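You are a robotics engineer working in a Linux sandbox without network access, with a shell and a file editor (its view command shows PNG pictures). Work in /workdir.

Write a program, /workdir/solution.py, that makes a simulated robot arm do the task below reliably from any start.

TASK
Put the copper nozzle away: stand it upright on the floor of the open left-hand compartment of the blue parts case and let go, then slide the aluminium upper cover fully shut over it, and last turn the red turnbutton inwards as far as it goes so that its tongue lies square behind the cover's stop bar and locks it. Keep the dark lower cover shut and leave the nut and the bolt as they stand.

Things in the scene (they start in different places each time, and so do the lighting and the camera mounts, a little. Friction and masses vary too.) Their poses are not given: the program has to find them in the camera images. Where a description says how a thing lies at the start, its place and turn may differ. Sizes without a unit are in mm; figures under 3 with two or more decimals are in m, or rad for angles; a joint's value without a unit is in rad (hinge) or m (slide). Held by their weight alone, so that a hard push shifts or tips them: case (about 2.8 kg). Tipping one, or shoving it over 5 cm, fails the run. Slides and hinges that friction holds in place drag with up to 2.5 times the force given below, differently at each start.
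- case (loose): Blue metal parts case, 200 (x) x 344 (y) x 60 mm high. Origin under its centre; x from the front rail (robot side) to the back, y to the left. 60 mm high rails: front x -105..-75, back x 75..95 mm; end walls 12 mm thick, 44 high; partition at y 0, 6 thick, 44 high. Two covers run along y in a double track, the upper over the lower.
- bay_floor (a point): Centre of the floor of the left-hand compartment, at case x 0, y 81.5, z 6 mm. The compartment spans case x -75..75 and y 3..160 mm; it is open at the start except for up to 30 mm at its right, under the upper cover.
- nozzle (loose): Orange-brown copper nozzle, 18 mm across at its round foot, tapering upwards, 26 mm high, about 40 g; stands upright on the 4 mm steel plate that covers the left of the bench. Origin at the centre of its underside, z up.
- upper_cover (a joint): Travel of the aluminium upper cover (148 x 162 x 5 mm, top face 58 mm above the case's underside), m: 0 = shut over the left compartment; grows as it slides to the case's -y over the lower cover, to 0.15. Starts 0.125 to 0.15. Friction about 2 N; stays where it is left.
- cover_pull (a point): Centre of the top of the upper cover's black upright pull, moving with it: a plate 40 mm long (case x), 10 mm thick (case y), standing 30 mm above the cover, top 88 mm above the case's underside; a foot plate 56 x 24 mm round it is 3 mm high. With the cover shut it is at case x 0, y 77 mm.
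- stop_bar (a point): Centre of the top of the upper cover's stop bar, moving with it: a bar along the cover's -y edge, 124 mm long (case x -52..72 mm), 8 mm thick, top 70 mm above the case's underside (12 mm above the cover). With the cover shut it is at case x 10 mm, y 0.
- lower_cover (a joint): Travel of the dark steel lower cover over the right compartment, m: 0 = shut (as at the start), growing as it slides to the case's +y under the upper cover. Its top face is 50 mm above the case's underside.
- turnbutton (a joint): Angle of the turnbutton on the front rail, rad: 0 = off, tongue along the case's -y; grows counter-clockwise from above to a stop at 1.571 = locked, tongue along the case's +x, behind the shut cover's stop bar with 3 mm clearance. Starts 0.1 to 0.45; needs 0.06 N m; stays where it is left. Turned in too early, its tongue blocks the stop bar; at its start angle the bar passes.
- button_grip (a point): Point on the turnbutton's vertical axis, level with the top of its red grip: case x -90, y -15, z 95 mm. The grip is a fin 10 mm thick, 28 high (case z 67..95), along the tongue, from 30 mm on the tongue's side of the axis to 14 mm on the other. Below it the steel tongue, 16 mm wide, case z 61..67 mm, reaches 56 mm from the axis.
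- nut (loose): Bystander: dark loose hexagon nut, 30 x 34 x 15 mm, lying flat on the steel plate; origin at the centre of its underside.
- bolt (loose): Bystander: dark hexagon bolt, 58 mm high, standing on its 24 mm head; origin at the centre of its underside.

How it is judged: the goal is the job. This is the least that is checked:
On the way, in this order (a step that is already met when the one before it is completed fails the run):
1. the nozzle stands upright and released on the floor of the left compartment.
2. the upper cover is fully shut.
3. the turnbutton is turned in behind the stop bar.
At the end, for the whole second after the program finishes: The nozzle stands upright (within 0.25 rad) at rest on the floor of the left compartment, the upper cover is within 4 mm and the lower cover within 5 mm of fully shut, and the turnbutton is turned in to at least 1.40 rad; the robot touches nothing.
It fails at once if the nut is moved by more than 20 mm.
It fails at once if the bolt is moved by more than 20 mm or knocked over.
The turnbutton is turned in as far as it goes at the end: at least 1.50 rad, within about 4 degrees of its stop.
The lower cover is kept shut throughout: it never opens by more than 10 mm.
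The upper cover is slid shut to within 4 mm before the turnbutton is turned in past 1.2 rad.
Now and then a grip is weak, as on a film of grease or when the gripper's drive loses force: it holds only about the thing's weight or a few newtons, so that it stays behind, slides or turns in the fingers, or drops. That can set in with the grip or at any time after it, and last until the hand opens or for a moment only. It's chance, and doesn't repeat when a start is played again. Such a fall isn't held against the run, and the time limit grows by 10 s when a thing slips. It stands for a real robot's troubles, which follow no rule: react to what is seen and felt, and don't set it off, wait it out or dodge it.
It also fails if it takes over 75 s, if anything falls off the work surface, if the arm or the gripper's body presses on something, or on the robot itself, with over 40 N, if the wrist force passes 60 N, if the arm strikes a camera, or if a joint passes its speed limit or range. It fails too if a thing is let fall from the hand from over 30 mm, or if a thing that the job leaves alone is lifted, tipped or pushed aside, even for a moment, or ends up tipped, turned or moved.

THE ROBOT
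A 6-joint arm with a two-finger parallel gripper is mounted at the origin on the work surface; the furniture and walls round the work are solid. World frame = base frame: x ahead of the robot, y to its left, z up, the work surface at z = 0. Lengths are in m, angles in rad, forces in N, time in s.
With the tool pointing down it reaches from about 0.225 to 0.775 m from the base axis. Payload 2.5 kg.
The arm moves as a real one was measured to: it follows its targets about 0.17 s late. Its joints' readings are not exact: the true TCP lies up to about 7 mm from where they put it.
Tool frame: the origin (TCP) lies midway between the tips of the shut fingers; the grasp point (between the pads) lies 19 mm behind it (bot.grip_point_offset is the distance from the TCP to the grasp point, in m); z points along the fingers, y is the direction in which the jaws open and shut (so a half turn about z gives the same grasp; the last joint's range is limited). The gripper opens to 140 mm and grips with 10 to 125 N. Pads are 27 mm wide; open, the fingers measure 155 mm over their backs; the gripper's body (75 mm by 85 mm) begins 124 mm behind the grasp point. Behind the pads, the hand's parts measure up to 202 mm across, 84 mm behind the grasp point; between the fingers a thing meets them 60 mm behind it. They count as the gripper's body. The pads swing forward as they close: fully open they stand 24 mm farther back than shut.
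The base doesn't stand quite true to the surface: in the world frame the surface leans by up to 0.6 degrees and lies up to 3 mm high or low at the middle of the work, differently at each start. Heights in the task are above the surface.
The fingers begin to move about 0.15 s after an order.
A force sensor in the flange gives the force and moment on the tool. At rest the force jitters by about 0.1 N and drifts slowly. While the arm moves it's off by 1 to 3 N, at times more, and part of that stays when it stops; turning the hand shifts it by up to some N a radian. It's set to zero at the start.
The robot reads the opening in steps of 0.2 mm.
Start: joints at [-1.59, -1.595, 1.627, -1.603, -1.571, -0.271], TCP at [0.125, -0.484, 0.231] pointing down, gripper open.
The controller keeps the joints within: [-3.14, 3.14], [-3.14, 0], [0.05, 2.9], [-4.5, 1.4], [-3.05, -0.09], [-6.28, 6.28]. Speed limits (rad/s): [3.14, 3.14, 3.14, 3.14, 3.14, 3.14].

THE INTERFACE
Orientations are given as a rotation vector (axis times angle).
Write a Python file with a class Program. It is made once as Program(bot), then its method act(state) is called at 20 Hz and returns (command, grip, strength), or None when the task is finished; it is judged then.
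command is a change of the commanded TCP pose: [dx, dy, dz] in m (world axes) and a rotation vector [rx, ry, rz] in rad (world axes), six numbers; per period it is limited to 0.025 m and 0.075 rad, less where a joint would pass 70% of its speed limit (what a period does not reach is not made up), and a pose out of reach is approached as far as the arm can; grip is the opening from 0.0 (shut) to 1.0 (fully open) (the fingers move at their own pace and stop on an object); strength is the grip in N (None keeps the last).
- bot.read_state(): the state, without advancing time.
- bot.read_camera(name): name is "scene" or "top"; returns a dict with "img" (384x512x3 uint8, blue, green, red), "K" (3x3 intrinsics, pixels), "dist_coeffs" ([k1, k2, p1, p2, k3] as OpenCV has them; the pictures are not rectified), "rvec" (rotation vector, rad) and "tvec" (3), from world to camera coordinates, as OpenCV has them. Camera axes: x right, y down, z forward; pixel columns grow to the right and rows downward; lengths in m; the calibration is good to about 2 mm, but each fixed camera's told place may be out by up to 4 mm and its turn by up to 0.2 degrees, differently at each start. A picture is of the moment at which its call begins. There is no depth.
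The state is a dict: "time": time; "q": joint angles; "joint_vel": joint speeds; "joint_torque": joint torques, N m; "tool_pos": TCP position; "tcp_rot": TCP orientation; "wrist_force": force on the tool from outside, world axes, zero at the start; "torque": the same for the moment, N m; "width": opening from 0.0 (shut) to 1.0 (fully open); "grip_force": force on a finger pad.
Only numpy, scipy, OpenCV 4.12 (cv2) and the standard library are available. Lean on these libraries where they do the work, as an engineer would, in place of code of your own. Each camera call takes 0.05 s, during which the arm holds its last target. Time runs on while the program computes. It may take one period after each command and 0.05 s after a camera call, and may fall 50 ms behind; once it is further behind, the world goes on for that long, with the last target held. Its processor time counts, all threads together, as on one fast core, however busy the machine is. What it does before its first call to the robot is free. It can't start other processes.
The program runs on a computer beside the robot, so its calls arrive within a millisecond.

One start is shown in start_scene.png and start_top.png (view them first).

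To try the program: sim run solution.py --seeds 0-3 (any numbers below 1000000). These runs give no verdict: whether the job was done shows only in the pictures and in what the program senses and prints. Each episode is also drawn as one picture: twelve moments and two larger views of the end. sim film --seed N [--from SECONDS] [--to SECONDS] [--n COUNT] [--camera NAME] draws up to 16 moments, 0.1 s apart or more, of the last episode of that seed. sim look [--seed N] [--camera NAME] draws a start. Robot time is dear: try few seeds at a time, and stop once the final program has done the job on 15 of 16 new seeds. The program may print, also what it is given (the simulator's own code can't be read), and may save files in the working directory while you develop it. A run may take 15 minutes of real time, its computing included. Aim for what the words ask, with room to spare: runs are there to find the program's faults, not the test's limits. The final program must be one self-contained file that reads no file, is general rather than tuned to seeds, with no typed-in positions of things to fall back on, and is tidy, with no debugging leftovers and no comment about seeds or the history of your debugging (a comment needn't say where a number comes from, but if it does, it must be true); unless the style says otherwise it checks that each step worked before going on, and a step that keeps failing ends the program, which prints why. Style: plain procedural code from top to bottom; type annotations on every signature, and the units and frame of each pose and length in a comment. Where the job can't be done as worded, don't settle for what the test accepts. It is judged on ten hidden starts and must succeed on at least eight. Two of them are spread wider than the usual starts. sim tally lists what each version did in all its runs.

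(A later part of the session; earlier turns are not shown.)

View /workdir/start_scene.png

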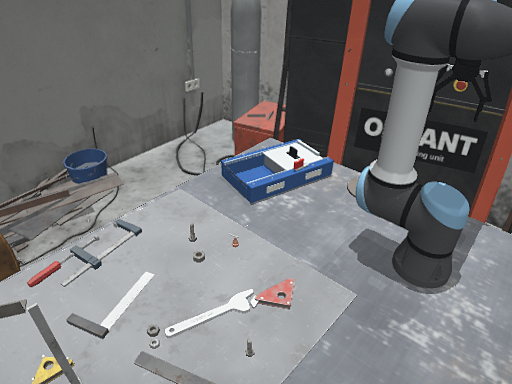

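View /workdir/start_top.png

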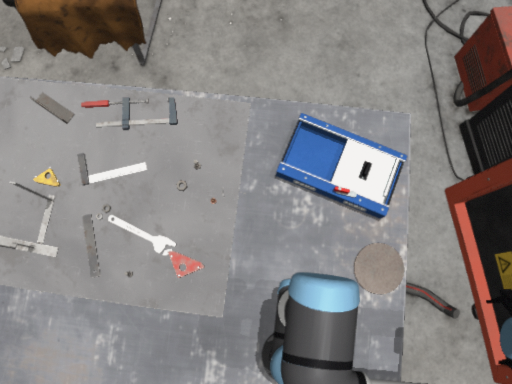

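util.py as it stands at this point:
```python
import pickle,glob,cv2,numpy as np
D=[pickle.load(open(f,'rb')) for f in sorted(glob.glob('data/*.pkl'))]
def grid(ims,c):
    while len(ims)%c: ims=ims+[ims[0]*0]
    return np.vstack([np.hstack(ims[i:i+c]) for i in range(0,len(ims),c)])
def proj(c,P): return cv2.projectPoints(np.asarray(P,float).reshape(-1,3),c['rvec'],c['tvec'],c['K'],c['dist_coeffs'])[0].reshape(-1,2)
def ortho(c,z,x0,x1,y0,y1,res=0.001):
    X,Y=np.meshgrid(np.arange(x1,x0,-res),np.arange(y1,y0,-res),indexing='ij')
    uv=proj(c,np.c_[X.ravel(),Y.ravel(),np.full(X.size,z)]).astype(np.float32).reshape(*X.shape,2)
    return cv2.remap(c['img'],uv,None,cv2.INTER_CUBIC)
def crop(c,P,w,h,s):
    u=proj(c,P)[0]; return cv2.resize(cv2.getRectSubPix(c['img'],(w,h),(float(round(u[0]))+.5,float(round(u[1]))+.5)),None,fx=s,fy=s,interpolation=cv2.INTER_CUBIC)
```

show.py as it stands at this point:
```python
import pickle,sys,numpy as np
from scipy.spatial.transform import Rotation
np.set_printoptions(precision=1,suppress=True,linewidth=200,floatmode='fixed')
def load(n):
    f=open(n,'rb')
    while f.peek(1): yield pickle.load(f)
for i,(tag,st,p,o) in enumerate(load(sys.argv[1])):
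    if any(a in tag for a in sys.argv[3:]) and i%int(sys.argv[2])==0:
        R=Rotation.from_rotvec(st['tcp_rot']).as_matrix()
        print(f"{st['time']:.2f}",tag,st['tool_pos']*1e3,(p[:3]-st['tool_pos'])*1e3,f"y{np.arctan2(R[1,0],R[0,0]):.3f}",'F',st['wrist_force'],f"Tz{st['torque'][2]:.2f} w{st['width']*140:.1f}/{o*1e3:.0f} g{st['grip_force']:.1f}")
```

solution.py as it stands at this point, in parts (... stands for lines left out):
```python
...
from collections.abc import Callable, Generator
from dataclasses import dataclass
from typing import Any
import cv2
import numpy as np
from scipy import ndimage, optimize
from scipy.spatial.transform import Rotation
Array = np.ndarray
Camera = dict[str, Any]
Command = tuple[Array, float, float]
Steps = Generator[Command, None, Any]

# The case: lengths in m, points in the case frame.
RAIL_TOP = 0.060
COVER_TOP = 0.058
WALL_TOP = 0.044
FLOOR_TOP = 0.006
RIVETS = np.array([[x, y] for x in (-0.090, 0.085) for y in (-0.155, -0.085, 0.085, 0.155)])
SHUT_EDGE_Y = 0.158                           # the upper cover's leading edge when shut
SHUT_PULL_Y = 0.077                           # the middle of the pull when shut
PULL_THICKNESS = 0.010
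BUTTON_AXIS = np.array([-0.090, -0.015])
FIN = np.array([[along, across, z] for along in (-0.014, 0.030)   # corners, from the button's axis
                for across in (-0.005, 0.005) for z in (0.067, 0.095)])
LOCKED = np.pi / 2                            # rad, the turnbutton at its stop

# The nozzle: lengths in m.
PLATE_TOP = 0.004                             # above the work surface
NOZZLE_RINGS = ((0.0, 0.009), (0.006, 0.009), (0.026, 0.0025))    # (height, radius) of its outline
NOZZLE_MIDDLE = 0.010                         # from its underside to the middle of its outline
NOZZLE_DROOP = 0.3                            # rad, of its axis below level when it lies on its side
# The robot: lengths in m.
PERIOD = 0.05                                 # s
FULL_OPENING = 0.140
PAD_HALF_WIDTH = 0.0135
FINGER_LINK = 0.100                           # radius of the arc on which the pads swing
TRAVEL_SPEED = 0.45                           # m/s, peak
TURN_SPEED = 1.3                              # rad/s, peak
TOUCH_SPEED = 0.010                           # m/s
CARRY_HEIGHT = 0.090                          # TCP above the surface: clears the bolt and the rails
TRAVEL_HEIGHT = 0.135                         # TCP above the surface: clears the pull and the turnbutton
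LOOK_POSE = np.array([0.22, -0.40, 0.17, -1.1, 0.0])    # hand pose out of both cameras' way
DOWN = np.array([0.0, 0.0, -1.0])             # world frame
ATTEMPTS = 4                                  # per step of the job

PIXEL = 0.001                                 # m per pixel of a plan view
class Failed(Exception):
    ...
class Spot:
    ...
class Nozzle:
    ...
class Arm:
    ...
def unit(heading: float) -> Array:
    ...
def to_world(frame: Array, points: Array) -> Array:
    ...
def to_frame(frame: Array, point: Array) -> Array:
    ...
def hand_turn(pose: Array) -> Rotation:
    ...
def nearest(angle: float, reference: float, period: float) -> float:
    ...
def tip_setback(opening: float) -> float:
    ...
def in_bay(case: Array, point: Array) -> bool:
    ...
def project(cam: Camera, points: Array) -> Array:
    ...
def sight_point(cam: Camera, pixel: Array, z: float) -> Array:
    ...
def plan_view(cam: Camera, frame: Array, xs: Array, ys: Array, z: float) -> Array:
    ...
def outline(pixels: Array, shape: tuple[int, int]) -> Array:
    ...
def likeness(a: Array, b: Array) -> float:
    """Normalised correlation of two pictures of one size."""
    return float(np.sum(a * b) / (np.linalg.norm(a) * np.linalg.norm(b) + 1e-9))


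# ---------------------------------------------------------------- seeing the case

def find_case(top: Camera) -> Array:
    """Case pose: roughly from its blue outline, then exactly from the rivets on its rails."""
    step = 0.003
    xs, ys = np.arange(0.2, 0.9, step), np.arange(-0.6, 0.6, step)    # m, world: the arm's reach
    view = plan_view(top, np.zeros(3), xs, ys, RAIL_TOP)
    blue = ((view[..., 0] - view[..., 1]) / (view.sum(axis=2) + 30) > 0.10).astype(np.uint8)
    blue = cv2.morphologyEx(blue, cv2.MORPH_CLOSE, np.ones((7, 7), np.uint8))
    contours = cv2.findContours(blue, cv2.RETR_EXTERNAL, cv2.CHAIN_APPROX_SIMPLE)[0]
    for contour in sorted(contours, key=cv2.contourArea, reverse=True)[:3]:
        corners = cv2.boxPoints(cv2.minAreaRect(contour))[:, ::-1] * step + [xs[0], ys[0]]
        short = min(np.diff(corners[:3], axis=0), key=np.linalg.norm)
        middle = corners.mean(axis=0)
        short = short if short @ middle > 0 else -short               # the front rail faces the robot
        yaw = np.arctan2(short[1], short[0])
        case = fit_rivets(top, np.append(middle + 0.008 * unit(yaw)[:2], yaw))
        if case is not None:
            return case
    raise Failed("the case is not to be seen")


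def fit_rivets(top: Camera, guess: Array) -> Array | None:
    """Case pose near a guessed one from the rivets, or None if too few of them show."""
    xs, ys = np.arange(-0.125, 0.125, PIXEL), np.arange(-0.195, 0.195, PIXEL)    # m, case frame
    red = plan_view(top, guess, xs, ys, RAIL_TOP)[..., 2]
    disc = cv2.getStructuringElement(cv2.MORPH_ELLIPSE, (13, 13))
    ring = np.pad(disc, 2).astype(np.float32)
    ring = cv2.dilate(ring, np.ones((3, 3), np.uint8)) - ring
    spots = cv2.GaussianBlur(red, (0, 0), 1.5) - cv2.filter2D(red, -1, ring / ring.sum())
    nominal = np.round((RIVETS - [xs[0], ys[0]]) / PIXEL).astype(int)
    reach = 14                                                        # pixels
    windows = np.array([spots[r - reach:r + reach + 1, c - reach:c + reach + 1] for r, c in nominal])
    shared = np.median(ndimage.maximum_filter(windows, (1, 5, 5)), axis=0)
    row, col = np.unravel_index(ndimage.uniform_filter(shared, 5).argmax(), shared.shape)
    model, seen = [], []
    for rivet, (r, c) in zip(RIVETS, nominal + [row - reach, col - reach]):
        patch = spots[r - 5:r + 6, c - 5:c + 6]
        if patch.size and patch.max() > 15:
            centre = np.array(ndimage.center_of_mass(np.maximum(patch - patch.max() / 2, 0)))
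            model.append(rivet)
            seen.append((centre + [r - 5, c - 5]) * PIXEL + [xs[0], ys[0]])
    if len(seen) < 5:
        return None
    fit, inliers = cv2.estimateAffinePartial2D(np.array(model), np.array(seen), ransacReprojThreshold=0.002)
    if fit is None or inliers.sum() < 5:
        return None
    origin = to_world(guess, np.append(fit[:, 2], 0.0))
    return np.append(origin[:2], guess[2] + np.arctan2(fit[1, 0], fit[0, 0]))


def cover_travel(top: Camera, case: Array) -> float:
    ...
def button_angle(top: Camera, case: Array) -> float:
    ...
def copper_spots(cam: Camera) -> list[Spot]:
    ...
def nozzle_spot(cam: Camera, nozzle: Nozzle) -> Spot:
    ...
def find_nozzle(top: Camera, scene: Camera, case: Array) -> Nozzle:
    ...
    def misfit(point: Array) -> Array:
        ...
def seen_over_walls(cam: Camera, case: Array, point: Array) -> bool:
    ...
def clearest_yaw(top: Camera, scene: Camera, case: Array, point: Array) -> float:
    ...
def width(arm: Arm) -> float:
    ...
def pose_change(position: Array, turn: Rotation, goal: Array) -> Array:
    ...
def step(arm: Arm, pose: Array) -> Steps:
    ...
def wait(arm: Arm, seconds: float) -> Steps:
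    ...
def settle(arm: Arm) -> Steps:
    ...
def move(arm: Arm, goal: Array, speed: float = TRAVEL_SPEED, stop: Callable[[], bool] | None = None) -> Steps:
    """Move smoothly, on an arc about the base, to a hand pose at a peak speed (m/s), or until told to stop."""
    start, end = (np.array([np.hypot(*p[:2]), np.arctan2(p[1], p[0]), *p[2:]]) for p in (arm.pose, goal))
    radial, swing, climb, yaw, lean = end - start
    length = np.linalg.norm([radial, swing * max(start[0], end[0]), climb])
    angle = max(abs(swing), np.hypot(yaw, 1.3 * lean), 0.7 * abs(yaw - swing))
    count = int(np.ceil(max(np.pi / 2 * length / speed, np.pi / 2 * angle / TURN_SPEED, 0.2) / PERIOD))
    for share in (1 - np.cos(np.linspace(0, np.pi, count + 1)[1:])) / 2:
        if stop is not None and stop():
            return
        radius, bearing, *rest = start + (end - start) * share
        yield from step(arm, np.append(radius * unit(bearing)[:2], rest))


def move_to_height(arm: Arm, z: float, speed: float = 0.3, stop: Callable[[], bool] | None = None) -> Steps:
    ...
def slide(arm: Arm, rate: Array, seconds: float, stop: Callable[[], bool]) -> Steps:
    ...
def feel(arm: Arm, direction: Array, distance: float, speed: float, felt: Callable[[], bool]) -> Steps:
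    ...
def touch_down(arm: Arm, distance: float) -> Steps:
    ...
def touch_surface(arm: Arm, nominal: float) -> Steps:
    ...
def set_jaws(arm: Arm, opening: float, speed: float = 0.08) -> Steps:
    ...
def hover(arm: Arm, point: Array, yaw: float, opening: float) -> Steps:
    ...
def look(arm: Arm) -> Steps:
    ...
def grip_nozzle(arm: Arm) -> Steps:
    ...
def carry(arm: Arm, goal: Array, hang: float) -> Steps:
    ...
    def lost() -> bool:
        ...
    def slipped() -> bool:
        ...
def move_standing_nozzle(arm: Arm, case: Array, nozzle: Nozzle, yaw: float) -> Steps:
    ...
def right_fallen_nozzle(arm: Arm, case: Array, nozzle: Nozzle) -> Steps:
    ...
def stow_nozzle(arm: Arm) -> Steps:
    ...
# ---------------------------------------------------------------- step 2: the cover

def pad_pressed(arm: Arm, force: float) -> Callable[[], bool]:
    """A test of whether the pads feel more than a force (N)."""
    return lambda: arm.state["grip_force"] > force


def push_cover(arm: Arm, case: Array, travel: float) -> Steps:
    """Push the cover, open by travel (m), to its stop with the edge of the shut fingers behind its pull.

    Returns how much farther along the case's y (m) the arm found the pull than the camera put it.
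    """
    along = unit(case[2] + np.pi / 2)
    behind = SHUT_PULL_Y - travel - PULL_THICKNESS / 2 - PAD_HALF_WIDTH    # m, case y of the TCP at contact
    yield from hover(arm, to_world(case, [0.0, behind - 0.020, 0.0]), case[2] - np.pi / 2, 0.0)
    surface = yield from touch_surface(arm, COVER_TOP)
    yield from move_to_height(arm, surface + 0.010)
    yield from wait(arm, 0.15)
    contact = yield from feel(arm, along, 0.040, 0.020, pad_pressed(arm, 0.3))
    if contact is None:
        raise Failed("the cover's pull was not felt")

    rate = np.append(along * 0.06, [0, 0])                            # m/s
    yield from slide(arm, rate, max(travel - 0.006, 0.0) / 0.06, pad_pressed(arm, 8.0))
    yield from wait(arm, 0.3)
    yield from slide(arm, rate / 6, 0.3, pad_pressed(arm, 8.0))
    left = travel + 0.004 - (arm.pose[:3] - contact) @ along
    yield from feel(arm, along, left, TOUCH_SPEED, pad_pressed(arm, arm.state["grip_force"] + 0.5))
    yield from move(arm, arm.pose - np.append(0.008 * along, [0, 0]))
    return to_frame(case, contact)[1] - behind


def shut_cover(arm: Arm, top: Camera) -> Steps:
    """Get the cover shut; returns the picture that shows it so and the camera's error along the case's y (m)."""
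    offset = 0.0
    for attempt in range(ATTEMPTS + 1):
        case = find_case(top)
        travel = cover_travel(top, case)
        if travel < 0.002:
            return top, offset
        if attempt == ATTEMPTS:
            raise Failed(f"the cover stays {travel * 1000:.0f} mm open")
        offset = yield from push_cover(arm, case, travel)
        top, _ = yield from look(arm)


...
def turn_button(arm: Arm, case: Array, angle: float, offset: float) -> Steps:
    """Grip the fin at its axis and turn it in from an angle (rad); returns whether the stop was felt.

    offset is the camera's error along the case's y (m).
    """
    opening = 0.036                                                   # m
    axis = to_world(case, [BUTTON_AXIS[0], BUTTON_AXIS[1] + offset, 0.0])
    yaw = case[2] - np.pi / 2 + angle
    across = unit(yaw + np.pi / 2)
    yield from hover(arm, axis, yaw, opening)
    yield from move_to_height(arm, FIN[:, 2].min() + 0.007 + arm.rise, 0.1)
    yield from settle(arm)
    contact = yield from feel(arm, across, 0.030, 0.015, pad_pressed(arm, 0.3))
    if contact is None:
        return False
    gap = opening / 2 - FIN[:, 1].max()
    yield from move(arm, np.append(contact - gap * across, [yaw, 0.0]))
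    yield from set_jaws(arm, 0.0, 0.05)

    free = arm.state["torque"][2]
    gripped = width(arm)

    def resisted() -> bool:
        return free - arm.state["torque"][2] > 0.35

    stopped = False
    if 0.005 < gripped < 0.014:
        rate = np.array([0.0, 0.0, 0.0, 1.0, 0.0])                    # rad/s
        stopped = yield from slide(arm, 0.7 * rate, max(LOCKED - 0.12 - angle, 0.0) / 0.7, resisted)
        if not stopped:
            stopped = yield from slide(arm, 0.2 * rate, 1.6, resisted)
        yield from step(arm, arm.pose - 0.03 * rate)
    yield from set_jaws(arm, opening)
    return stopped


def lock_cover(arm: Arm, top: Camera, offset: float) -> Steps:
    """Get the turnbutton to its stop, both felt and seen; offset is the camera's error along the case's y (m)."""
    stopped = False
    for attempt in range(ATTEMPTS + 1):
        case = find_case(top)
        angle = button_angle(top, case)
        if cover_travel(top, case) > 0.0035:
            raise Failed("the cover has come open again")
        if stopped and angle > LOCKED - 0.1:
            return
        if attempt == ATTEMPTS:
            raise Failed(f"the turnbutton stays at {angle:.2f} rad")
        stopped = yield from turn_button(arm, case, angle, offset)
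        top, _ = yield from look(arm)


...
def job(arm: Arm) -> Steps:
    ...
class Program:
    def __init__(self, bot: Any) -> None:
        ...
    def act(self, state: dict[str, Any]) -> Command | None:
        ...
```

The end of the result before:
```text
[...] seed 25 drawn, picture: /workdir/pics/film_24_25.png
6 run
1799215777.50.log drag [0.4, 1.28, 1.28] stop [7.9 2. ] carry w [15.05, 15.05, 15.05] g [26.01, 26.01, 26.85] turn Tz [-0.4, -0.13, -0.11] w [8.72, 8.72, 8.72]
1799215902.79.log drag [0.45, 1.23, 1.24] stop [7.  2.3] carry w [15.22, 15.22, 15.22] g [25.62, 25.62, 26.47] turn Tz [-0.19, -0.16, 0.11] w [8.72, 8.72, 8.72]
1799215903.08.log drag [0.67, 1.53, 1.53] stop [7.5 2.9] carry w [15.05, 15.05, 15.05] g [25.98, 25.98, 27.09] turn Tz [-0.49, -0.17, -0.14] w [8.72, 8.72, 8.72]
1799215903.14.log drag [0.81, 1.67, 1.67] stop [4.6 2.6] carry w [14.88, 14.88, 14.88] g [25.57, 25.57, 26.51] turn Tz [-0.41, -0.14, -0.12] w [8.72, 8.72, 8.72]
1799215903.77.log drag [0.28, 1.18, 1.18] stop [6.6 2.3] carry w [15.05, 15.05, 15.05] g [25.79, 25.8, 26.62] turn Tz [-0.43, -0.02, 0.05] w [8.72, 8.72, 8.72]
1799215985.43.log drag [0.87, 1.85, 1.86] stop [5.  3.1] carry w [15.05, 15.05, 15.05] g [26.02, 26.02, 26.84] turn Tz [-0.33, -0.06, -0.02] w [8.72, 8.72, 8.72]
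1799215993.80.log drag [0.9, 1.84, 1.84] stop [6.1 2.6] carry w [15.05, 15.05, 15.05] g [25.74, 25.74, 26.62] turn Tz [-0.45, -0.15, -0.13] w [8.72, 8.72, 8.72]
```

```bash
cd /workdir; python3 - <<'E'
import pickle
from util import *
f=open('logs/1799215993.80.pics','rb');P=[]
while f.peek(1):P.append(pickle.load(f))
cv2.imwrite('a.png',np.hstack([cv2.resize(P[-1][0]['img'],None,fx=2,fy=2),cv2.resize(P[-1][1]['img'],None,fx=2,fy=2)]))
E
python3 show.py logs/1799215903.77.log 2 turn_button/set turn_button/slide | cut -c1-150;python3 show.py logs/1799215902.79.log 2 turn_button/set turn_button/slide | cut -c1-150; python3 show.py logs/1799215993.80.log 1 push_cover/feel push_cover/move | tail -14
```

View /workdir/a.png

```text
32.20 turn_button/settle [526.2 -89.5  87.5] [ 0.1 -0.0 -3.4] y-1.451 F [-0.0  0.0  0.0] Tz-0.02 w36.1/36 g0.0
32.30 turn_button/settle [526.2 -89.5  85.1] [ 0.1 -0.0 -1.1] y-1.451 F [ 0.1 -0.2 -0.1] Tz-0.01 w36.1/36 g0.0
33.60 turn_button/set_jaws [534.5 -88.5  84.0] [-8.6 -1.0  0.0] y-1.451 F [1.0 0.0 0.5] Tz-0.01 w36.1/34 g0.0
33.70 turn_button/set_jaws [529.3 -89.1  84.1] [-3.4 -0.4 -0.0] y-1.451 F [-0.0 -0.4 -0.5] Tz-0.03 w36.1/29 g0.0
33.80 turn_button/set_jaws [527.1 -89.4  84.1] [-1.1 -0.1 -0.1] y-1.451 F [-0.1 -0.5 -0.2] Tz-0.01 w33.7/24 g0.0
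33.90 turn_button/set_jaws [526.3 -89.5  84.1] [-0.3 -0.0 -0.0] y-1.451 F [ 0.1 -0.2 -0.3] Tz-0.02 w28.9/19 g0.0
34.00 turn_button/set_jaws [526.0 -89.5  84.1] [-0.1 -0.0 -0.0] y-1.451 F [ 0.5 -0.6 -0.3] Tz-0.02 w24.1/14 g0.0
34.10 turn_button/set_jaws [525.9 -89.5  84.1] [-0.0  0.0 -0.0] y-1.451 F [ 0.4 -0.6  0.0] Tz-0.02 w19.3/10 g0.0
34.20 turn_button/set_jaws [525.9 -89.5  84.0] [ 0.0 -0.0  0.0] y-1.451 F [ 0.6 -0.3  0.0] Tz-0.01 w14.5/5 g0.0
34.30 turn_button/set_jaws [526.1 -89.5  84.1] [-0.2 -0.0 -0.0] y-1.451 F [ 2.0 -0.3 -1.5] Tz-0.09 w9.9/0 g5.5
34.40 turn_button/set_jaws/wait [526.1 -89.5  84.2] [-0.2 -0.0 -0.1] y-1.451 F [ 1.5 -0.2  0.6] Tz-0.09 w8.7/0 g24.9
34.50 turn_button/set_jaws/wait [526.1 -89.5  84.2] [-0.2 -0.0 -0.1] y-1.451 F [ 1.3 -0.1  0.4] Tz-0.09 w8.7/0 g24.9
34.60 turn_button/set_jaws/wait [526.1 -89.5  84.2] [-0.2 -0.0 -0.1] y-1.451 F [ 1.3 -0.1  0.4] Tz-0.10 w8.7/0 g24.9
34.70 turn_button/slide [526.1 -89.5  84.2] [-0.2 -0.0 -0.1] y-1.451 F [ 1.2 -0.2  0.3] Tz-0.09 w8.7/0 g24.9
34.80 turn_button/slide [526.1 -89.5  84.2] [-0.2 -0.0 -0.1] y-1.429 F [1.5 0.5 0.1] Tz-0.10 w8.7/0 g24.9
34.90 turn_button/slide [526.1 -89.5  84.2] [-0.2 -0.0 -0.1] y-1.378 F [ 1.4 -0.2 -0.1] Tz-0.09 w8.7/0 g24.9
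35.00 turn_button/slide [526.2 -89.5  84.2] [-0.2 -0.0 -0.1] y-1.316 F [ 2.8  0.3 -0.6] Tz-0.09 w8.7/0 g24.8
35.10 turn_button/slide [526.2 -89.5  84.2] [-0.3 -0.0 -0.1] y-1.250 F [ 2.6  0.6 -0.5] Tz-0.06 w8.7/0 g24.8
35.20 turn_button/slide [526.2 -89.5  84.2] [-0.3 -0.0 -0.1] y-1.182 F [ 3.0  1.0 -0.5] Tz-0.05 w8.7/0 g24.8
35.30 turn_button/slide [526.3 -89.5  84.2] [-0.4 -0.0 -0.1] y-1.114 F [ 3.3  1.6 -1.2] Tz-0.06 w8.7/0 g24.8
35.40 turn_button/slide [526.3 -89.5  84.2] [-0.4 -0.1 -0.1] y-1.046 F [ 3.4  1.9 -1.8] Tz-0.06 w8.7/0 g24.8
35.50 turn_button/slide [526.3 -89.5  84.2] [-0.4 -0.1 -0.1] y-0.978 F [ 3.1  2.5 -2.0] Tz-0.02 w8.7/0 g24.7
35.60 turn_button/slide [526.4 -89.4  84.2] [-0.5 -0.1 -0.1] y-0.910 F [ 3.6  2.9 -2.3] Tz-0.02 w8.7/0 g24.7
35.70 turn_button/slide [526.4 -89.5  84.2] [-0.5 -0.1 -0.1] y-0.841 F [ 3.4  2.6 -1.4] Tz-0.02 w8.7/0 g24.8
35.80 turn_button/slide [526.4 -89.5  84.2] [-0.4 -0.1 -0.1] y-0.773 F [ 3.5  2.7 -1.6] Tz-0.01 w8.7/0 g24.8
35.90 turn_button/slide [526.4 -89.5  84.2] [-0.4 -0.1 -0.1] y-0.705 F [ 3.0  3.4 -1.5] Tz0.00 w8.7/0 g24.8
36.00 turn_button/slide [526.4 -89.4  84.2] [-0.4 -0.1 -0.1] y-0.637 F [ 2.0  3.6 -2.0] Tz0.01 w8.7/0 g24.8
36.10 turn_button/slide [526.4 -89.4  84.2] [-0.4 -0.1 -0.1] y-0.569 F [ 2.2  3.5 -1.7] Tz0.02 w8.7/0 g24.8
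36.20 turn_button/slide [526.3 -89.4  84.2] [-0.4 -0.1 -0.1] y-0.501 F [ 2.1  3.8 -1.6] Tz0.03 w8.7/0 g24.8
36.30 turn_button/slide [526.3 -89.4  84.2] [-0.4 -0.1 -0.1] y-0.433 F [ 1.8  4.4 -1.2] Tz0.03 w8.7/0 g24.8
36.40 turn_button/slide [526.3 -89.4  84.2] [-0.4 -0.1 -0.1] y-0.380 F [ 1.3  4.4 -1.3] Tz0.04 w8.7/0 g24.8
36.50 turn_button/slide [526.3 -89.4  84.2] [-0.4 -0.2 -0.1] y-0.347 F [ 0.7  5.3 -1.4] Tz0.05 w8.7/0 g24.8
36.60 turn_button/slide [526.4 -89.4  84.2] [-0.4 -0.1 -0.1] y-0.323 F [ 0.9  5.0 -1.3] Tz0.05 w8.7/0 g24.8
36.70 turn_button/slide [526.3 -89.4  84.2] [-0.4 -0.2 -0.1] y-0.302 F [ 0.9  5.1 -1.2] Tz0.05 w8.7/0 g24.8
36.80 turn_button/slide [526.3 -89.4  84.2] [-0.4 -0.2 -0.1] y-0.281 F [ 0.5  4.7 -1.1] Tz0.04 w8.7/0 g24.8
36.90 turn_button/slide [526.3 -89.4  84.2] [-0.4 -0.2 -0.1] y-0.261 F [ 0.7  5.1 -1.1] Tz0.04 w8.7/0 g24.8
37.00 turn_button/slide [526.3 -89.4  84.2] [-0.4 -0.2 -0.1] y-0.241 F [ 0.5  4.9 -1.1] Tz0.05 w8.7/0 g24.8
37.10 turn_button/slide [526.3 -89.4  84.2] [-0.4 -0.2 -0.1] y-0.221 F [-0.4  4.6 -0.6] Tz-0.11 w8.7/0 g25.0
37.20 turn_button/slide [526.2 -89.6  84.2] [-0.2  0.1 -0.1] y-0.202 F [-2.1  3.3  0.2] Tz-0.35 w8.7/0 g27.0
37.40 turn_button/set_jaws [526.0 -90.0  84.2] [-0.1  0.5 -0.1] y-0.170 F [-3.9  1.2  0.3] Tz-0.47 w8.7/17 g30.1
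37.50 turn_button/set_jaws [526.0 -90.0  84.2] [-0.1  0.5 -0.1] y-0.175 F [-3.4  1.2  0.5] Tz-0.33 w8.7/24 g27.2
37.60 turn_button/set_jaws [525.9 -89.6  84.1] [ 0.0  0.0 -0.0] y-0.178 F [-3.5  3.5  0.2] Tz0.14 w16.4/32 g0.0
37.70 turn_button/set_jaws/wait [525.9 -89.5  84.1] [ 0.0  0.0 -0.0] y-0.179 F [-3.5  3.1 -0.2] Tz0.15 w24.1/36 g0.0
37.80 turn_button/set_jaws/wait [525.9 -89.5  84.0] [ 0.0 -0.0  0.0] y-0.180 F [-3.8  3.5  0.2] Tz0.16 w32.0/36 g0.0
37.90 turn_button/set_jaws/wait [525.9 -89.5  84.1] [0.0 0.0 0.0] y-0.180 F [-3.6  3.3 -0.2] Tz0.15 w35.9/36 g0.0
30.72 turn_button/settle [ 469.5 -137.0   85.7] [ 0.1 -0.0 -3.2] y-1.400 F [ 0.3  0.2 -0.2] Tz-0.01 w36.1/36 g0.0
30.82 turn_button/settle [ 469.4 -137.0   83.5] [ 0.1 -0.0 -1.0] y-1.400 F [ 0.5 -0.1  0.1] Tz0.01 w36.1/36 g0.0
32.32 turn_button/set_jaws [ 476.9 -135.8   82.4] [-5.7 -1.0  0.0] y-1.400 F [ 0.5  0.4 -0.5] Tz-0.01 w36.1/31 g0.0
32.42 turn_button/set_jaws [ 473.3 -136.5   82.5] [-2.0 -0.3 -0.1] y-1.400 F [-0.0  0.3  0.4] Tz-0.00 w36.1/26 g0.0
32.52 turn_button/set_jaws [ 471.9 -136.6   82.5] [-0.6 -0.1 -0.0] y-1.400 F [ 0.2  0.4 -0.1] Tz-0.01 w31.3/22 g0.0
32.62 turn_button/set_jaws [ 471.4 -136.7   82.5] [-0.2 -0.0 -0.0] y-1.400 F [ 0.6  0.5 -0.1] Tz-0.01 w26.5/17 g0.0
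32.72 turn_button/set_jaws [ 471.3 -136.7   82.4] [-0.1 -0.0 -0.0] y-1.400 F [ 0.6  0.5 -0.0] Tz-0.00 w21.7/12 g0.0
32.82 turn_button/set_jaws [ 471.2 -136.7   82.4] [-0.0 -0.0  0.0] y-1.400 F [ 0.6  0.4 -0.1] Tz-0.00 w16.9/7 g0.0
32.92 turn_button/set_jaws [ 471.3 -136.7   82.4] [-0.0  0.0 -0.0] y-1.400 F [ 0.6  0.5 -0.2] Tz-0.00 w12.1/2 g0.0
33.02 turn_button/set_jaws/wait [ 471.5 -136.7   82.6] [-0.2 -0.0 -0.1] y-1.400 F [1.7 0.8 0.3] Tz0.11 w8.7/0 g24.8
33.12 turn_button/set_jaws/wait [ 471.5 -136.7   82.6] [-0.2 -0.0 -0.1] y-1.400 F [1.8 0.5 0.1] Tz0.11 w8.7/0 g24.8
33.22 turn_button/set_jaws/wait [ 471.5 -136.7   82.6] [-0.2 -0.0 -0.1] y-1.400 F [1.9 0.5 0.1] Tz0.11 w8.7/0 g24.8
33.32 turn_button/slide [ 471.5 -136.7   82.5] [-0.2 -0.0 -0.1] y-1.400 F [ 1.7  0.4 -0.4] Tz0.11 w8.7/0 g24.8
33.42 turn_button/slide [ 471.5 -136.7   82.5] [-0.2 -0.0 -0.1] y-1.394 F [2.1 0.7 0.1] Tz-0.15 w8.7/0 g24.7
33.52 turn_button/slide [ 471.5 -136.7   82.6] [-0.3 -0.0 -0.1] y-1.355 F [ 1.8  0.5 -0.5] Tz-0.15 w8.7/0 g24.7
33.62 turn_button/slide [ 471.5 -136.7   82.5] [-0.3 -0.0 -0.1] y-1.297 F [ 2.0  0.4 -0.5] Tz-0.14 w8.7/0 g24.6
33.72 turn_button/slide [ 471.5 -136.7   82.6] [-0.3 -0.0 -0.1] y-1.231 F [ 2.2  0.2 -0.3] Tz-0.14 w8.7/0 g24.6
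33.82 turn_button/slide [ 471.6 -136.7   82.5] [-0.3 -0.0 -0.1] y-1.164 F [ 2.3 -0.0 -0.3] Tz-0.15 w8.7/0 g24.6
33.92 turn_button/slide [ 471.6 -136.7   82.6] [-0.3 -0.0 -0.1] y-1.095 F [ 2.5 -0.2 -1.1] Tz-0.15 w8.7/0 g24.6
34.02 turn_button/slide [ 471.6 -136.7   82.6] [-0.4 -0.0 -0.1] y-1.027 F [ 2.8  0.3 -1.2] Tz-0.15 w8.7/0 g24.6
34.12 turn_button/slide [ 471.6 -136.7   82.5] [-0.4 -0.0 -0.1] y-0.958 F [ 2.7  0.1 -1.5] Tz-0.14 w8.7/0 g24.6
34.22 turn_button/slide [ 471.7 -136.7   82.5] [-0.4 -0.1 -0.1] y-0.889 F [ 2.5 -0.1 -1.3] Tz-0.15 w8.7/0 g24.6
34.32 turn_button/slide [ 471.7 -136.7   82.6] [-0.4 -0.1 -0.1] y-0.821 F [ 2.2 -0.3 -1.6] Tz-0.14 w8.7/0 g24.6
34.42 turn_button/slide [ 471.7 -136.6   82.6] [-0.5 -0.1 -0.1] y-0.752 F [ 1.8 -0.3 -1.7] Tz-0.17 w8.7/0 g24.6
34.52 turn_button/slide [ 471.7 -136.6   82.6] [-0.5 -0.1 -0.1] y-0.683 F [ 2.5 -0.1 -1.9] Tz-0.16 w8.7/0 g24.5
34.62 turn_button/slide [ 471.7 -136.6   82.6] [-0.5 -0.1 -0.1] y-0.614 F [ 2.1 -0.5 -1.3] Tz-0.15 w8.7/0 g24.5
34.72 turn_button/slide [ 471.7 -136.6   82.5] [-0.5 -0.2 -0.1] y-0.546 F [ 2.2 -0.5 -1.8] Tz-0.17 w8.7/0 g24.5
34.82 turn_button/slide [ 471.8 -136.6   82.6] [-0.5 -0.2 -0.1] y-0.477 F [ 2.4 -0.4 -1.4] Tz-0.17 w8.7/0 g24.5
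34.92 turn_button/slide [ 471.8 -136.5   82.6] [-0.6 -0.2 -0.1] y-0.408 F [ 2.0 -0.6 -1.4] Tz-0.18 w8.7/0 g24.5
35.02 turn_button/slide [ 471.8 -136.5   82.6] [-0.6 -0.2 -0.1] y-0.340 F [ 2.5 -0.7 -1.5] Tz-0.17 w8.7/0 g24.5
35.12 turn_button/slide [ 471.8 -136.5   82.6] [-0.5 -0.2 -0.1] y-0.271 F [ 1.0 -0.9 -0.4] Tz-0.17 w8.7/0 g24.6
35.22 turn_button/slide [ 471.7 -136.5   82.6] [-0.5 -0.2 -0.1] y-0.202 F [ 0.5 -1.5 -0.2] Tz-0.18 w8.7/0 g24.6
35.32 turn_button/slide [ 471.7 -136.5   82.6] [-0.5 -0.3 -0.2] y-0.149 F [ 0.8 -0.9 -0.4] Tz-0.18 w8.7/0 g24.6
35.42 turn_button/slide [ 471.7 -136.5   82.6] [-0.5 -0.3 -0.2] y-0.117 F [ 1.0 -0.8 -0.3] Tz-0.19 w8.7/0 g24.6
35.52 turn_button/slide [ 471.7 -136.5   82.6] [-0.5 -0.3 -0.2] y-0.092 F [ 1.1 -0.6 -0.6] Tz-0.18 w8.7/0 g24.6
35.62 turn_button/slide [ 471.7 -136.5   82.6] [-0.5 -0.3 -0.1] y-0.071 F [ 1.4 -0.6 -0.6] Tz-0.19 w8.7/0 g24.6
35.72 turn_button/slide [ 471.7 -136.5   82.6] [-0.5 -0.3 -0.2] y-0.051 F [ 1.3 -0.9 -0.4] Tz-0.19 w8.7/0 g24.6
35.82 turn_button/slide [ 471.7 -136.5   82.6] [-0.5 -0.3 -0.1] y-0.031 F [ 0.8 -1.1 -0.1] Tz-0.18 w8.7/0 g24.6
35.92 turn_button/slide [ 471.7 -136.4   82.6] [-0.5 -0.3 -0.1] y-0.011 F [ 1.3 -1.2 -0.2] Tz-0.19 w8.7/0 g24.6
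36.02 turn_button/set_jaws [ 471.6 -136.6   82.6] [-0.4 -0.1 -0.2] y0.009 F [-1.2 -3.3 -0.4] Tz-0.53 w8.7/13 g25.0
36.12 turn_button/set_jaws [ 471.5 -136.8   82.6] [-0.3  0.1 -0.2] y0.009 F [-1.0 -3.9 -0.2] Tz-0.43 w8.7/20 g24.8
36.22 turn_button/set_jaws [ 471.3 -136.7   82.5] [-0.0 -0.0 -0.0] y0.004 F [-3.3 -4.1 -0.1] Tz-0.03 w12.5/28 g0.0
36.32 turn_button/set_jaws [ 471.2 -136.7   82.4] [-0.0 -0.0  0.0] y0.002 F [-3.0 -3.6  0.1] Tz-0.04 w20.2/36 g0.0
36.42 turn_button/set_jaws/wait [ 471.2 -136.7   82.4] [ 0.0 -0.0  0.0] y0.001 F [-3.4 -4.2 -0.1] Tz-0.03 w28.0/36 g0.0
36.52 turn_button/set_jaws/wait [ 471.2 -136.7   82.4] [ 0.0 -0.0  0.0] y0.001 F [-3.3 -4.1  0.0] Tz-0.04 w35.9/36 g0.0
36.62 turn_button/set_jaws/wait [ 471.2 -136.7   82.4] [-0.0 -0.0  0.0] y0.001 F [-3.4 -4.3 -0.2] Tz-0.04 w36.1/36 g0.0
27.16 push_cover/feel/slide [604.1   9.6  73.2] [0.2 2.6 0.1] y-1.666 F [ 1.6 -3.8 -2.6] Tz-0.02 w-0.0/0 g1.7
27.21 push_cover/feel/slide [604.2  10.1  73.2] [0.1 2.6 0.1] y-1.666 F [ 1.3 -3.3 -2.3] Tz-0.02 w-0.0/0 g1.7
27.26 push_cover/feel/slide [604.2  10.6  73.2] [0.1 2.6 0.1] y-1.666 F [ 0.9 -3.6 -2.7] Tz-0.01 w-0.0/0 g1.7
27.31 push_cover/feel/slide [604.3  11.1  73.2] [0.1 2.6 0.1] y-1.666 F [ 1.4 -3.8 -2.4] Tz-0.01 w-0.0/0 g1.7
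27.36 push_cover/feel/slide [604.3  11.6  73.2] [0.2 2.6 0.1] y-1.666 F [ 1.4 -3.6 -2.4] Tz-0.02 w-0.0/0 g1.7
27.41 push_cover/feel/slide [604.3  12.1  73.2] [0.2 2.6 0.1] y-1.666 F [ 1.5 -3.8 -2.3] Tz-0.02 w-0.0/0 g1.7
27.46 push_cover/feel/slide [604.4  12.6  73.2] [0.2 2.6 0.1] y-1.666 F [ 1.5 -3.5 -2.9] Tz-0.01 w-0.0/0 g1.7
27.51 push_cover/feel/slide [604.5  13.1  73.2] [0.1 2.6 0.1] y-1.666 F [ 1.2 -3.7 -3.0] Tz-0.02 w-0.0/0 g1.7
27.56 push_cover/feel/slide [604.5  13.6  73.2] [0.2 2.6 0.1] y-1.666 F [ 1.4 -3.8 -2.8] Tz-0.01 w-0.0/0 g1.7
27.61 push_cover/feel [604.5  14.0  73.2] [-0.1 -1.0  0.0] y-1.666 F [ 0.5 -5.2 -2.3] Tz0.01 w-0.0/0 g2.6
27.66 push_cover/move [604.5  14.3  73.2] [-0.2 -2.6 -0.0] y-1.666 F [-0.3 -4.8 -2.2] Tz0.02 w0.0/0 g2.6
27.71 push_cover/move [604.5  14.3  73.2] [-0.4 -5.4  0.0] y-1.666 F [-0.2 -2.1 -1.8] Tz0.01 w0.0/0 g1.3
27.76 push_cover/move [604.4  14.0  73.2] [-0.7 -7.8 -0.0] y-1.665 F [-0.3  0.3  0.4] Tz0.01 w0.0/0 g0.0
27.81 push_cover/move [604.4  12.8  73.2] [-0.7 -7.8 -0.0] y-1.665 F [0.0 0.3 0.2] Tz-0.01 w0.0/0 g0.0
```

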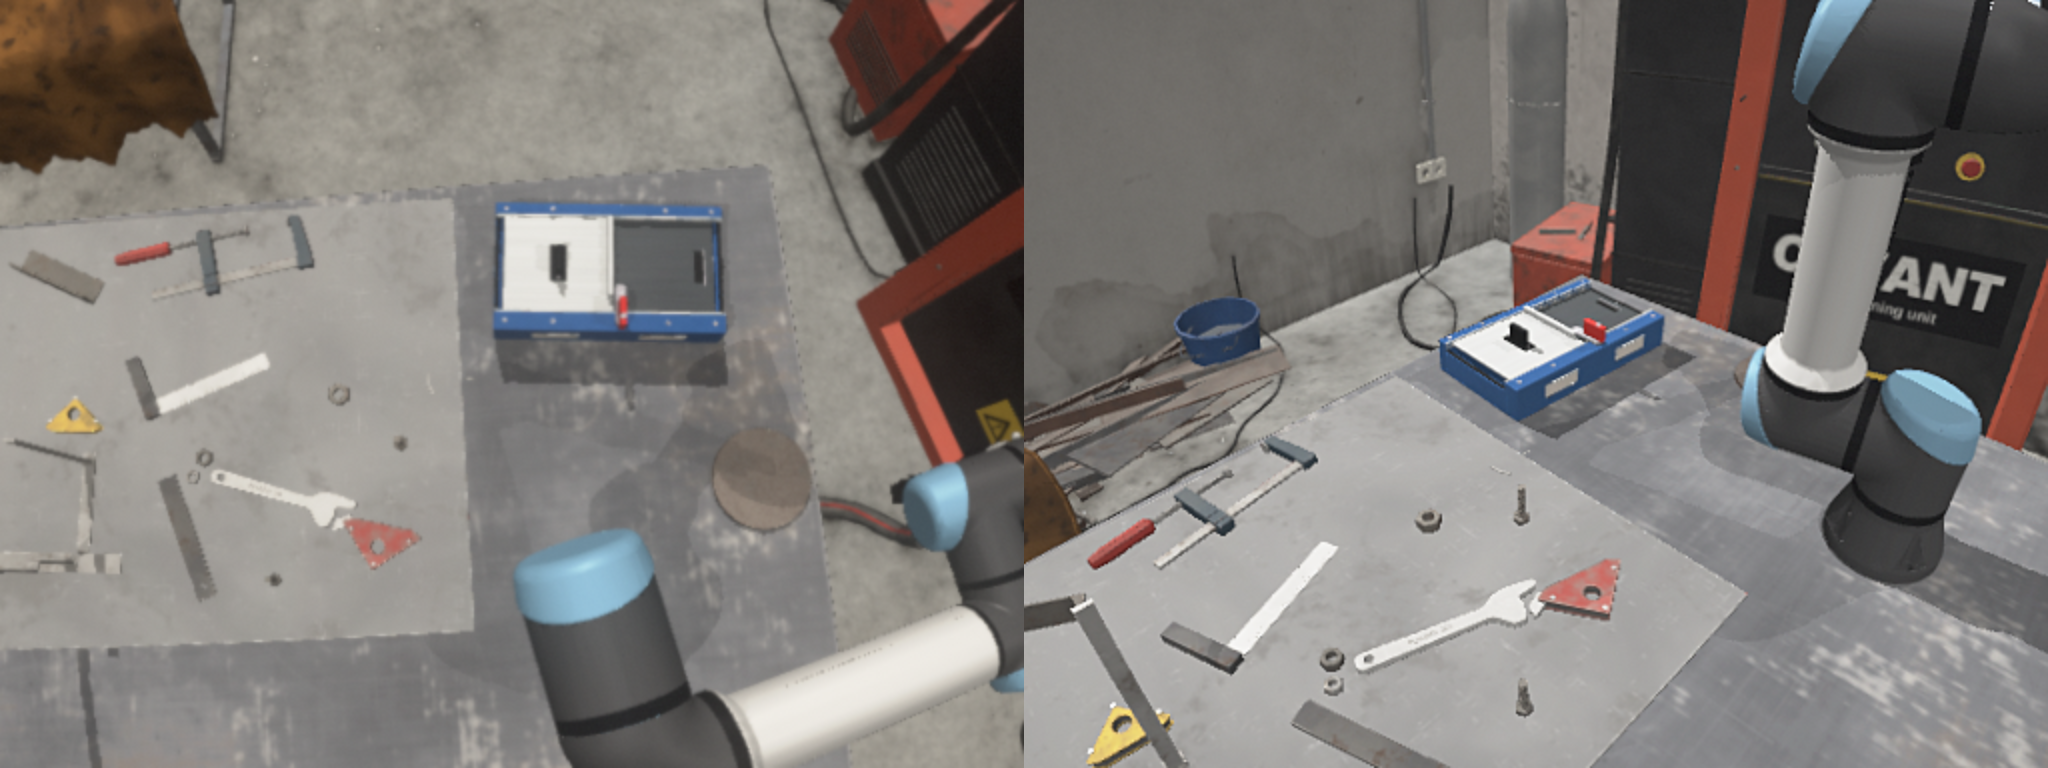

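```bash
cd /workdir; cat > ed.py <<'E'
class Ed:
    def __init__(s): s.t=open('solution.py').read()
    def r(s,a,b):
        assert s.t.count(a)==1,(s.t.count(a),a); s.t=s.t.replace(a,b)
    def between(s,a,b,new):
        i=s.t.index(a);j=s.t.index(b,i);s.t=s.t[:i]+new+s.t[j:]
    def save(s): open('solution.py','w').write(s.t)
E
python3 - <<'E'
from ed import Ed
e=Ed()
e.between("def find_case","def fit_rivets",'''def find_case(top: Camera) -> Array:
    """Case pose: roughly from its two blue rails, then exactly from the rivets on them."""
    cell = 0.004                                                      # m
    xs, ys = np.arange(0.1, 1.0, cell), np.arange(-0.65, 0.65, cell)  # m, world: the arm's reach
    view = plan_view(top, np.zeros(3), xs, ys, RAIL_TOP)
    blue = np.clip(((view[..., 0] - view[..., 1]) / (view.sum(axis=2) + 30) - 0.04) / 0.08, 0, 1)
    span = np.arange(-55, 56) * cell
    x, y = span[:, None], span[None, :]                               # m, case frame
    rails = (np.abs(y) < 0.172) & ((np.abs(x + 0.092) < 0.014) | (np.abs(x - 0.086) < 0.009))
    inside = (np.abs(y) < 0.174) & (x > -0.122) & (x < 0.096)         # takes in the front face, seen aslant
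    border = (np.abs(y) < 0.190) & (x > -0.138) & (x < 0.112) & ~inside
    pattern = rails.astype(np.float32) - border
    best, guess = -np.inf, np.zeros(3)
    for yaw in np.arange(-1.2, 1.2, 0.02):                            # the front rail faces the robot
        turned = cv2.warpAffine(pattern, cv2.getRotationMatrix2D((55, 55), np.degrees(yaw), 1), pattern.shape)
        _, score, _, (col, row) = cv2.minMaxLoc(cv2.matchTemplate(blue, turned, cv2.TM_CCORR))
        if score > best:
            best, guess = score, np.array([xs[row + 55], ys[col + 55], yaw])
    return fit_rivets(top, guess)


''')
e.r('''-> Array | None:
    """Case pose near a guessed one from the rivets, or None if too few of them show."""''','''-> Array:
    """Case pose, near a guessed one, from the bright rivets on the rails."""''')
e.r('''    if len(seen) < 5:
        return None
''','''    if len(seen) < 5:
        raise Failed("the case is not to be seen")
''')
e.r('''    if fit is None or inliers.sum() < 5:
        return None
''','''    if fit is None or inliers.sum() < 4:
        raise Failed("the case's rivets are not where its rails put them")
''')
e.r("SHUT_EDGE_Y = 0.158                           # the upper cover's leading edge when shut","SHUT_EDGE_Y = 0.159                           # where the upper cover's bright leading edge shows when shut")
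e.between("    count = int(np.ceil(max(np.pi / 2 * length","        if stop is not None",'''    cruise = max(length / speed, angle / TURN_SPEED, 0.02)            # s, at peak speed all the way
    duration = cruise + RAMP if cruise > RAMP else 2 * np.sqrt(cruise * RAMP)
    times = np.arange(0.5, np.ceil(duration / PERIOD)) * PERIOD
    paces = np.minimum(np.minimum(times, times[::-1]), RAMP)
    for share in np.cumsum(paces) / paces.sum():
''')
e.r("TOUCH_SPEED = 0.010 ","RAMP = 0.35                                   # s, from rest to peak speed\nTOUCH_SPEED = 0.010 ")
e.between("def push_cover","def shut_cover",'''def bear_along(arm: Arm, velocity: Array, seconds: float, load: float, limit: float) -> Steps:
    """Move at a level velocity (m/s, world) for a time, bearing down so that the wrist reads a vertical load (N).

    Stops early when the wrist reads more than a limit (N) against the motion.
    """
    count = max(int(np.ceil(seconds / PERIOD)), 1)
    for _ in range(count):
        force = arm.state["wrist_force"]
        if -force @ velocity > limit * np.linalg.norm(velocity):
            return
        climb = np.clip(0.00012 * (force[2] - load), -0.003, 0.003)   # m/s
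        yield from step(arm, arm.pose + np.append(velocity * seconds / count - DOWN * climb * PERIOD, [0, 0]))


def push_cover(arm: Arm, case: Array, travel: float) -> Steps:
    """Push the cover, open by travel (m), to its stop with the edge of the shut fingers behind its pull.

    The case slides on the bench almost as easily as the cover in its track, so the fingertips bear down
    on the pull's foot plate meanwhile.
    Returns how much farther along the case's y (m) the arm found the pull than the camera put it.
    """
    along = unit(case[2] + np.pi / 2)
    behind = SHUT_PULL_Y - travel - PULL_THICKNESS / 2 - PAD_HALF_WIDTH    # m, case y of the TCP at contact
    yield from hover(arm, to_world(case, [0.0, behind - 0.020, 0.0]), case[2] - np.pi / 2, 0.0)
    surface = yield from touch_surface(arm, COVER_TOP)
    yield from move_to_height(arm, surface + 0.006)
    yield from wait(arm, 0.15)
    contact = yield from feel(arm, along, 0.040, 0.020, pad_pressed(arm, 0.3))
    if contact is None:
        raise Failed("the cover's pull was not felt")

    yield from wait(arm, 0.2)
    free = arm.state["wrist_force"]
    load = free[2] + 12.0                                             # N
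    foot = yield from touch_down(arm, 0.010)
    yield from move_to_height(arm, foot - 0.0003)
    yield from bear_along(arm, 0.06 * along, max(travel - 0.007, 0.0) / 0.06, load, 20.0 - free @ along)
    yield from bear_along(arm, 0.004 * along, 0.6, load, 20.0 - free @ along)
    drag = -arm.state["wrist_force"] @ along
    left = travel + 0.005 - (arm.pose[:3] - contact) @ along
    yield from bear_along(arm, 0.008 * along, left / 0.008, load, drag + 2.0)
    yield from move_to_height(arm, arm.pose[2] + 0.004)
    yield from move(arm, arm.pose - np.append(0.006 * along, [0, 0]))
    return to_frame(case, contact)[1] - behind


''')
e.between("    yield from set_jaws(arm, 0.0, 0.05)","def lock_cover",'''    free = arm.state["torque"][2]
    yield from set_jaws(arm, 0.0, 0.05)

    def slipped() -> bool:
        return abs(width(arm) - FIN_THICKNESS) > 0.004

    def halted(torque: float) -> Callable[[], bool]:
        return lambda: slipped() or arm.state["torque"][2] < torque

    spin = np.array([0.0, 0.0, 0.0, 1.0, 0.0])                        # rad/s
    stopped = False
    if not (yield from slide(arm, 0.7 * spin, max(LOCKED - 0.15 - angle, 0.0) / 0.7, halted(free - 0.5))):
        yield from slide(arm, 0.2 * spin, 0.3, halted(free - 0.5))
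        stopped = yield from slide(arm, 0.2 * spin, 1.4, halted(max(arm.state["torque"][2] - 0.18, free - 0.5)))
    tool_x = Rotation.from_rotvec(arm.state["tcp_rot"]).apply([1.0, 0.0, 0.0])
    square = nearest(np.arctan2(tool_x[1], tool_x[0]) - case[2], 0.0, 2 * np.pi) > -0.03
    locked = stopped and square and not slipped()
    yield from step(arm, arm.pose - 0.03 * spin)
    yield from set_jaws(arm, opening)
    return locked


''')
e.r("FIN = np.array","FIN_THICKNESS = 0.010\nFIN = np.array")
e.r("gap = opening / 2 - FIN[:, 1].max()","gap = (opening - FIN_THICKNESS) / 2")
e.r("angle > LOCKED - 0.1:","angle > LOCKED - 0.2:")
e.save()
E
cat > t4.py <<'E'
from util import D,grid
from solution import *
import solution,pickle,glob,time
P=[(d['top'],d['scene']) for d in D]
for n in sorted(glob.glob('logs/*.pics')):
    f=open(n,'rb')
    while f.peek(1):P.append(pickle.load(f))
fr=solution.fit_rivets;E=[]
def g(t,c):
    r=fr(t,c);E.append(r-c);return r
solution.fit_rivets=g
t=time.process_time()
for a,b in P:
    try: find_case(a)
    except Failed as x: print(x)
print(len(P),(time.process_time()-t)/len(P),np.mean(E,0),np.min(E,0),np.max(E,0))
ims=[]
for a,b in P[:14]:
    c=find_case(a);n=find_nozzle(a,b,c);y=clearest_yaw(a,b,c,n.middle)
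    from util import ortho
    x0,y0,_=n.middle;o=ortho(a,.01,x0-.12,x0+.12,y0-.12,y0+.12)[:240,:240].copy();v=unit(y+np.pi/2)*40
    cv2.line(o,(int(120-v[1]),int(120-v[0])),(int(120+v[1]),int(120+v[0])),(0,255,0));ims.append(o)
cv2.imwrite('a.png',grid(ims,7))
E
python3 t4.py
cat > knock.py <<'E'

def job(arm):
    rng=np.random.default_rng()
    try:
        top,scene=yield from look(arm);case=find_case(top);n=find_nozzle(top,scene,case)
        a=clearest_yaw(top,scene,case,n.middle)+np.pi/2;s=rng.choice([-1,1]);u=s*unit(a)
        yield from hover(arm,n.middle-.03*u,a-np.pi/2,0)
        z=yield from touch_surface(arm,PLATE_TOP)
        yield from move_to_height(arm,z+.019);yield from settle(arm)
        yield from move(arm,arm.pose+np.r_[u*.045,0,0],.5);yield from wait(arm,.2)
        print('knocked towards',np.arctan2(u[1],u[0])%(2*np.pi))
        yield from stow_nozzle(arm);print('stowed')
    except Failed as r: print('Stopped',r)
E
cat solution.py devtail.py > dev.py; cat dev.py knock.py > devk.py; sim run dev.py --seeds 25; sim run devk.py --seeds 30-31
```

View /workdir/a.png

```text
42 0.6000761871428572 [ 0.00026361 -0.00121479  0.00082923] [-0.00152519 -0.00589497 -0.00935274] [0.00240128 0.00355006 0.01189717]
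seed 25: ran (52.96 s, 0.46 s of it while the program computed)
  peaks (forces smoothed over 0.04 s; joint_speed as a share of its limit): {'wrist_N': 14.48, 'joint_speed': 0.6}
  printed:
    logs/1799216260.83
    0.0 find_case [ 0.5987 -0.0458 -0.0944]
    0.0 find_nozzle (array([0.5635, 0.2715, 0.0138]), None, array([-0.065,  0.313,  0.014]))
    10.9 find_case [ 0.5988 -0.0458 -0.0944]
    10.9 find_nozzle (array([0.555 , 0.2715, 0.0138]), None, array([-0.073,  0.312,  0.014]))
    26.3 find_case [ 0.5987 -0.0458 -0.0944]
    26.3 find_nozzle (array([0.6065, 0.0358, 0.014 ]), None, array([0.   , 0.082, 0.014]))
    26.3 find_case [ 0.5987 -0.0458 -0.0944]
    26.3 cover_travel 0.145
    40.1 find_case [ 0.5985 -0.0447 -0.0936]
    40.1 cover_travel 0.0005
    40.1 find_case [ 0.5985 -0.0447 -0.0936]
    40.1 button_angle 0.3
    40.1 cover_travel 0.0005
    51.6 find_case [ 0.599  -0.0442 -0.0934]
    51.6 button_angle 1.54
    51.6 cover_travel 0.0007
    Done: nozzle stowed, cover shut, turnbutton locked.
seed 25 drawn, picture: /workdir/pics/film_25_25.png
1 run
seed 30: ran (26.24 s, 0.44 s of it while the program computed)
  peaks (forces smoothed over 0.04 s; joint_speed as a share of its limit): {'wrist_N': 14.1, 'joint_speed': 0.24}
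  printed:
    logs/1799216414.28
    0.0 find_case [ 0.6553 -0.1038  0.0293]
    0.0 find_nozzle (array([0.5414, 0.2585, 0.0138]), None, array([-0.103,  0.365,  0.014]))
    knocked towards 0.18367585571533493
    10.3 find_case [ 0.6553 -0.1038  0.0292]
    10.3 find_nozzle (array([0.5638, 0.262 , 0.0139]), None, array([-0.081,  0.368,  0.014]))
    24.7 find_case [ 0.6553 -0.1038  0.0293]
    24.7 find_nozzle (array([ 0.6633, -0.0208,  0.0144]), None, array([0.01 , 0.083, 0.014]))
    stowed
seed 31: ran (27.72 s, 0.47 s of it while the program computed)
  peaks (forces smoothed over 0.04 s; joint_speed as a share of its limit): {'wrist_N': 13.79, 'joint_speed': 0.28}
  printed:
    logs/1799216414.30
    0.0 find_case [ 0.4988 -0.1162 -0.0433]
    0.0 find_nozzle (array([0.4134, 0.4221, 0.0144]), None, array([-0.109,  0.534,  0.014]))
    knocked towards 1.8429552605627202
    10.7 find_case [ 0.4988 -0.1162 -0.0432]
    10.7 find_nozzle (array([0.4079, 0.4449, 0.0146]), None, array([-0.115,  0.557,  0.015]))
    26.2 find_case [ 0.4988 -0.1162 -0.0432]
    26.2 find_nozzle (array([ 0.5118, -0.0322,  0.0146]), None, array([0.009, 0.084, 0.015]))
    stowed
seed 30 drawn, picture: /workdir/pics/film_27_30.png
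seed 31 drawn, picture: /workdir/pics/film_27_31.png
2 run
```

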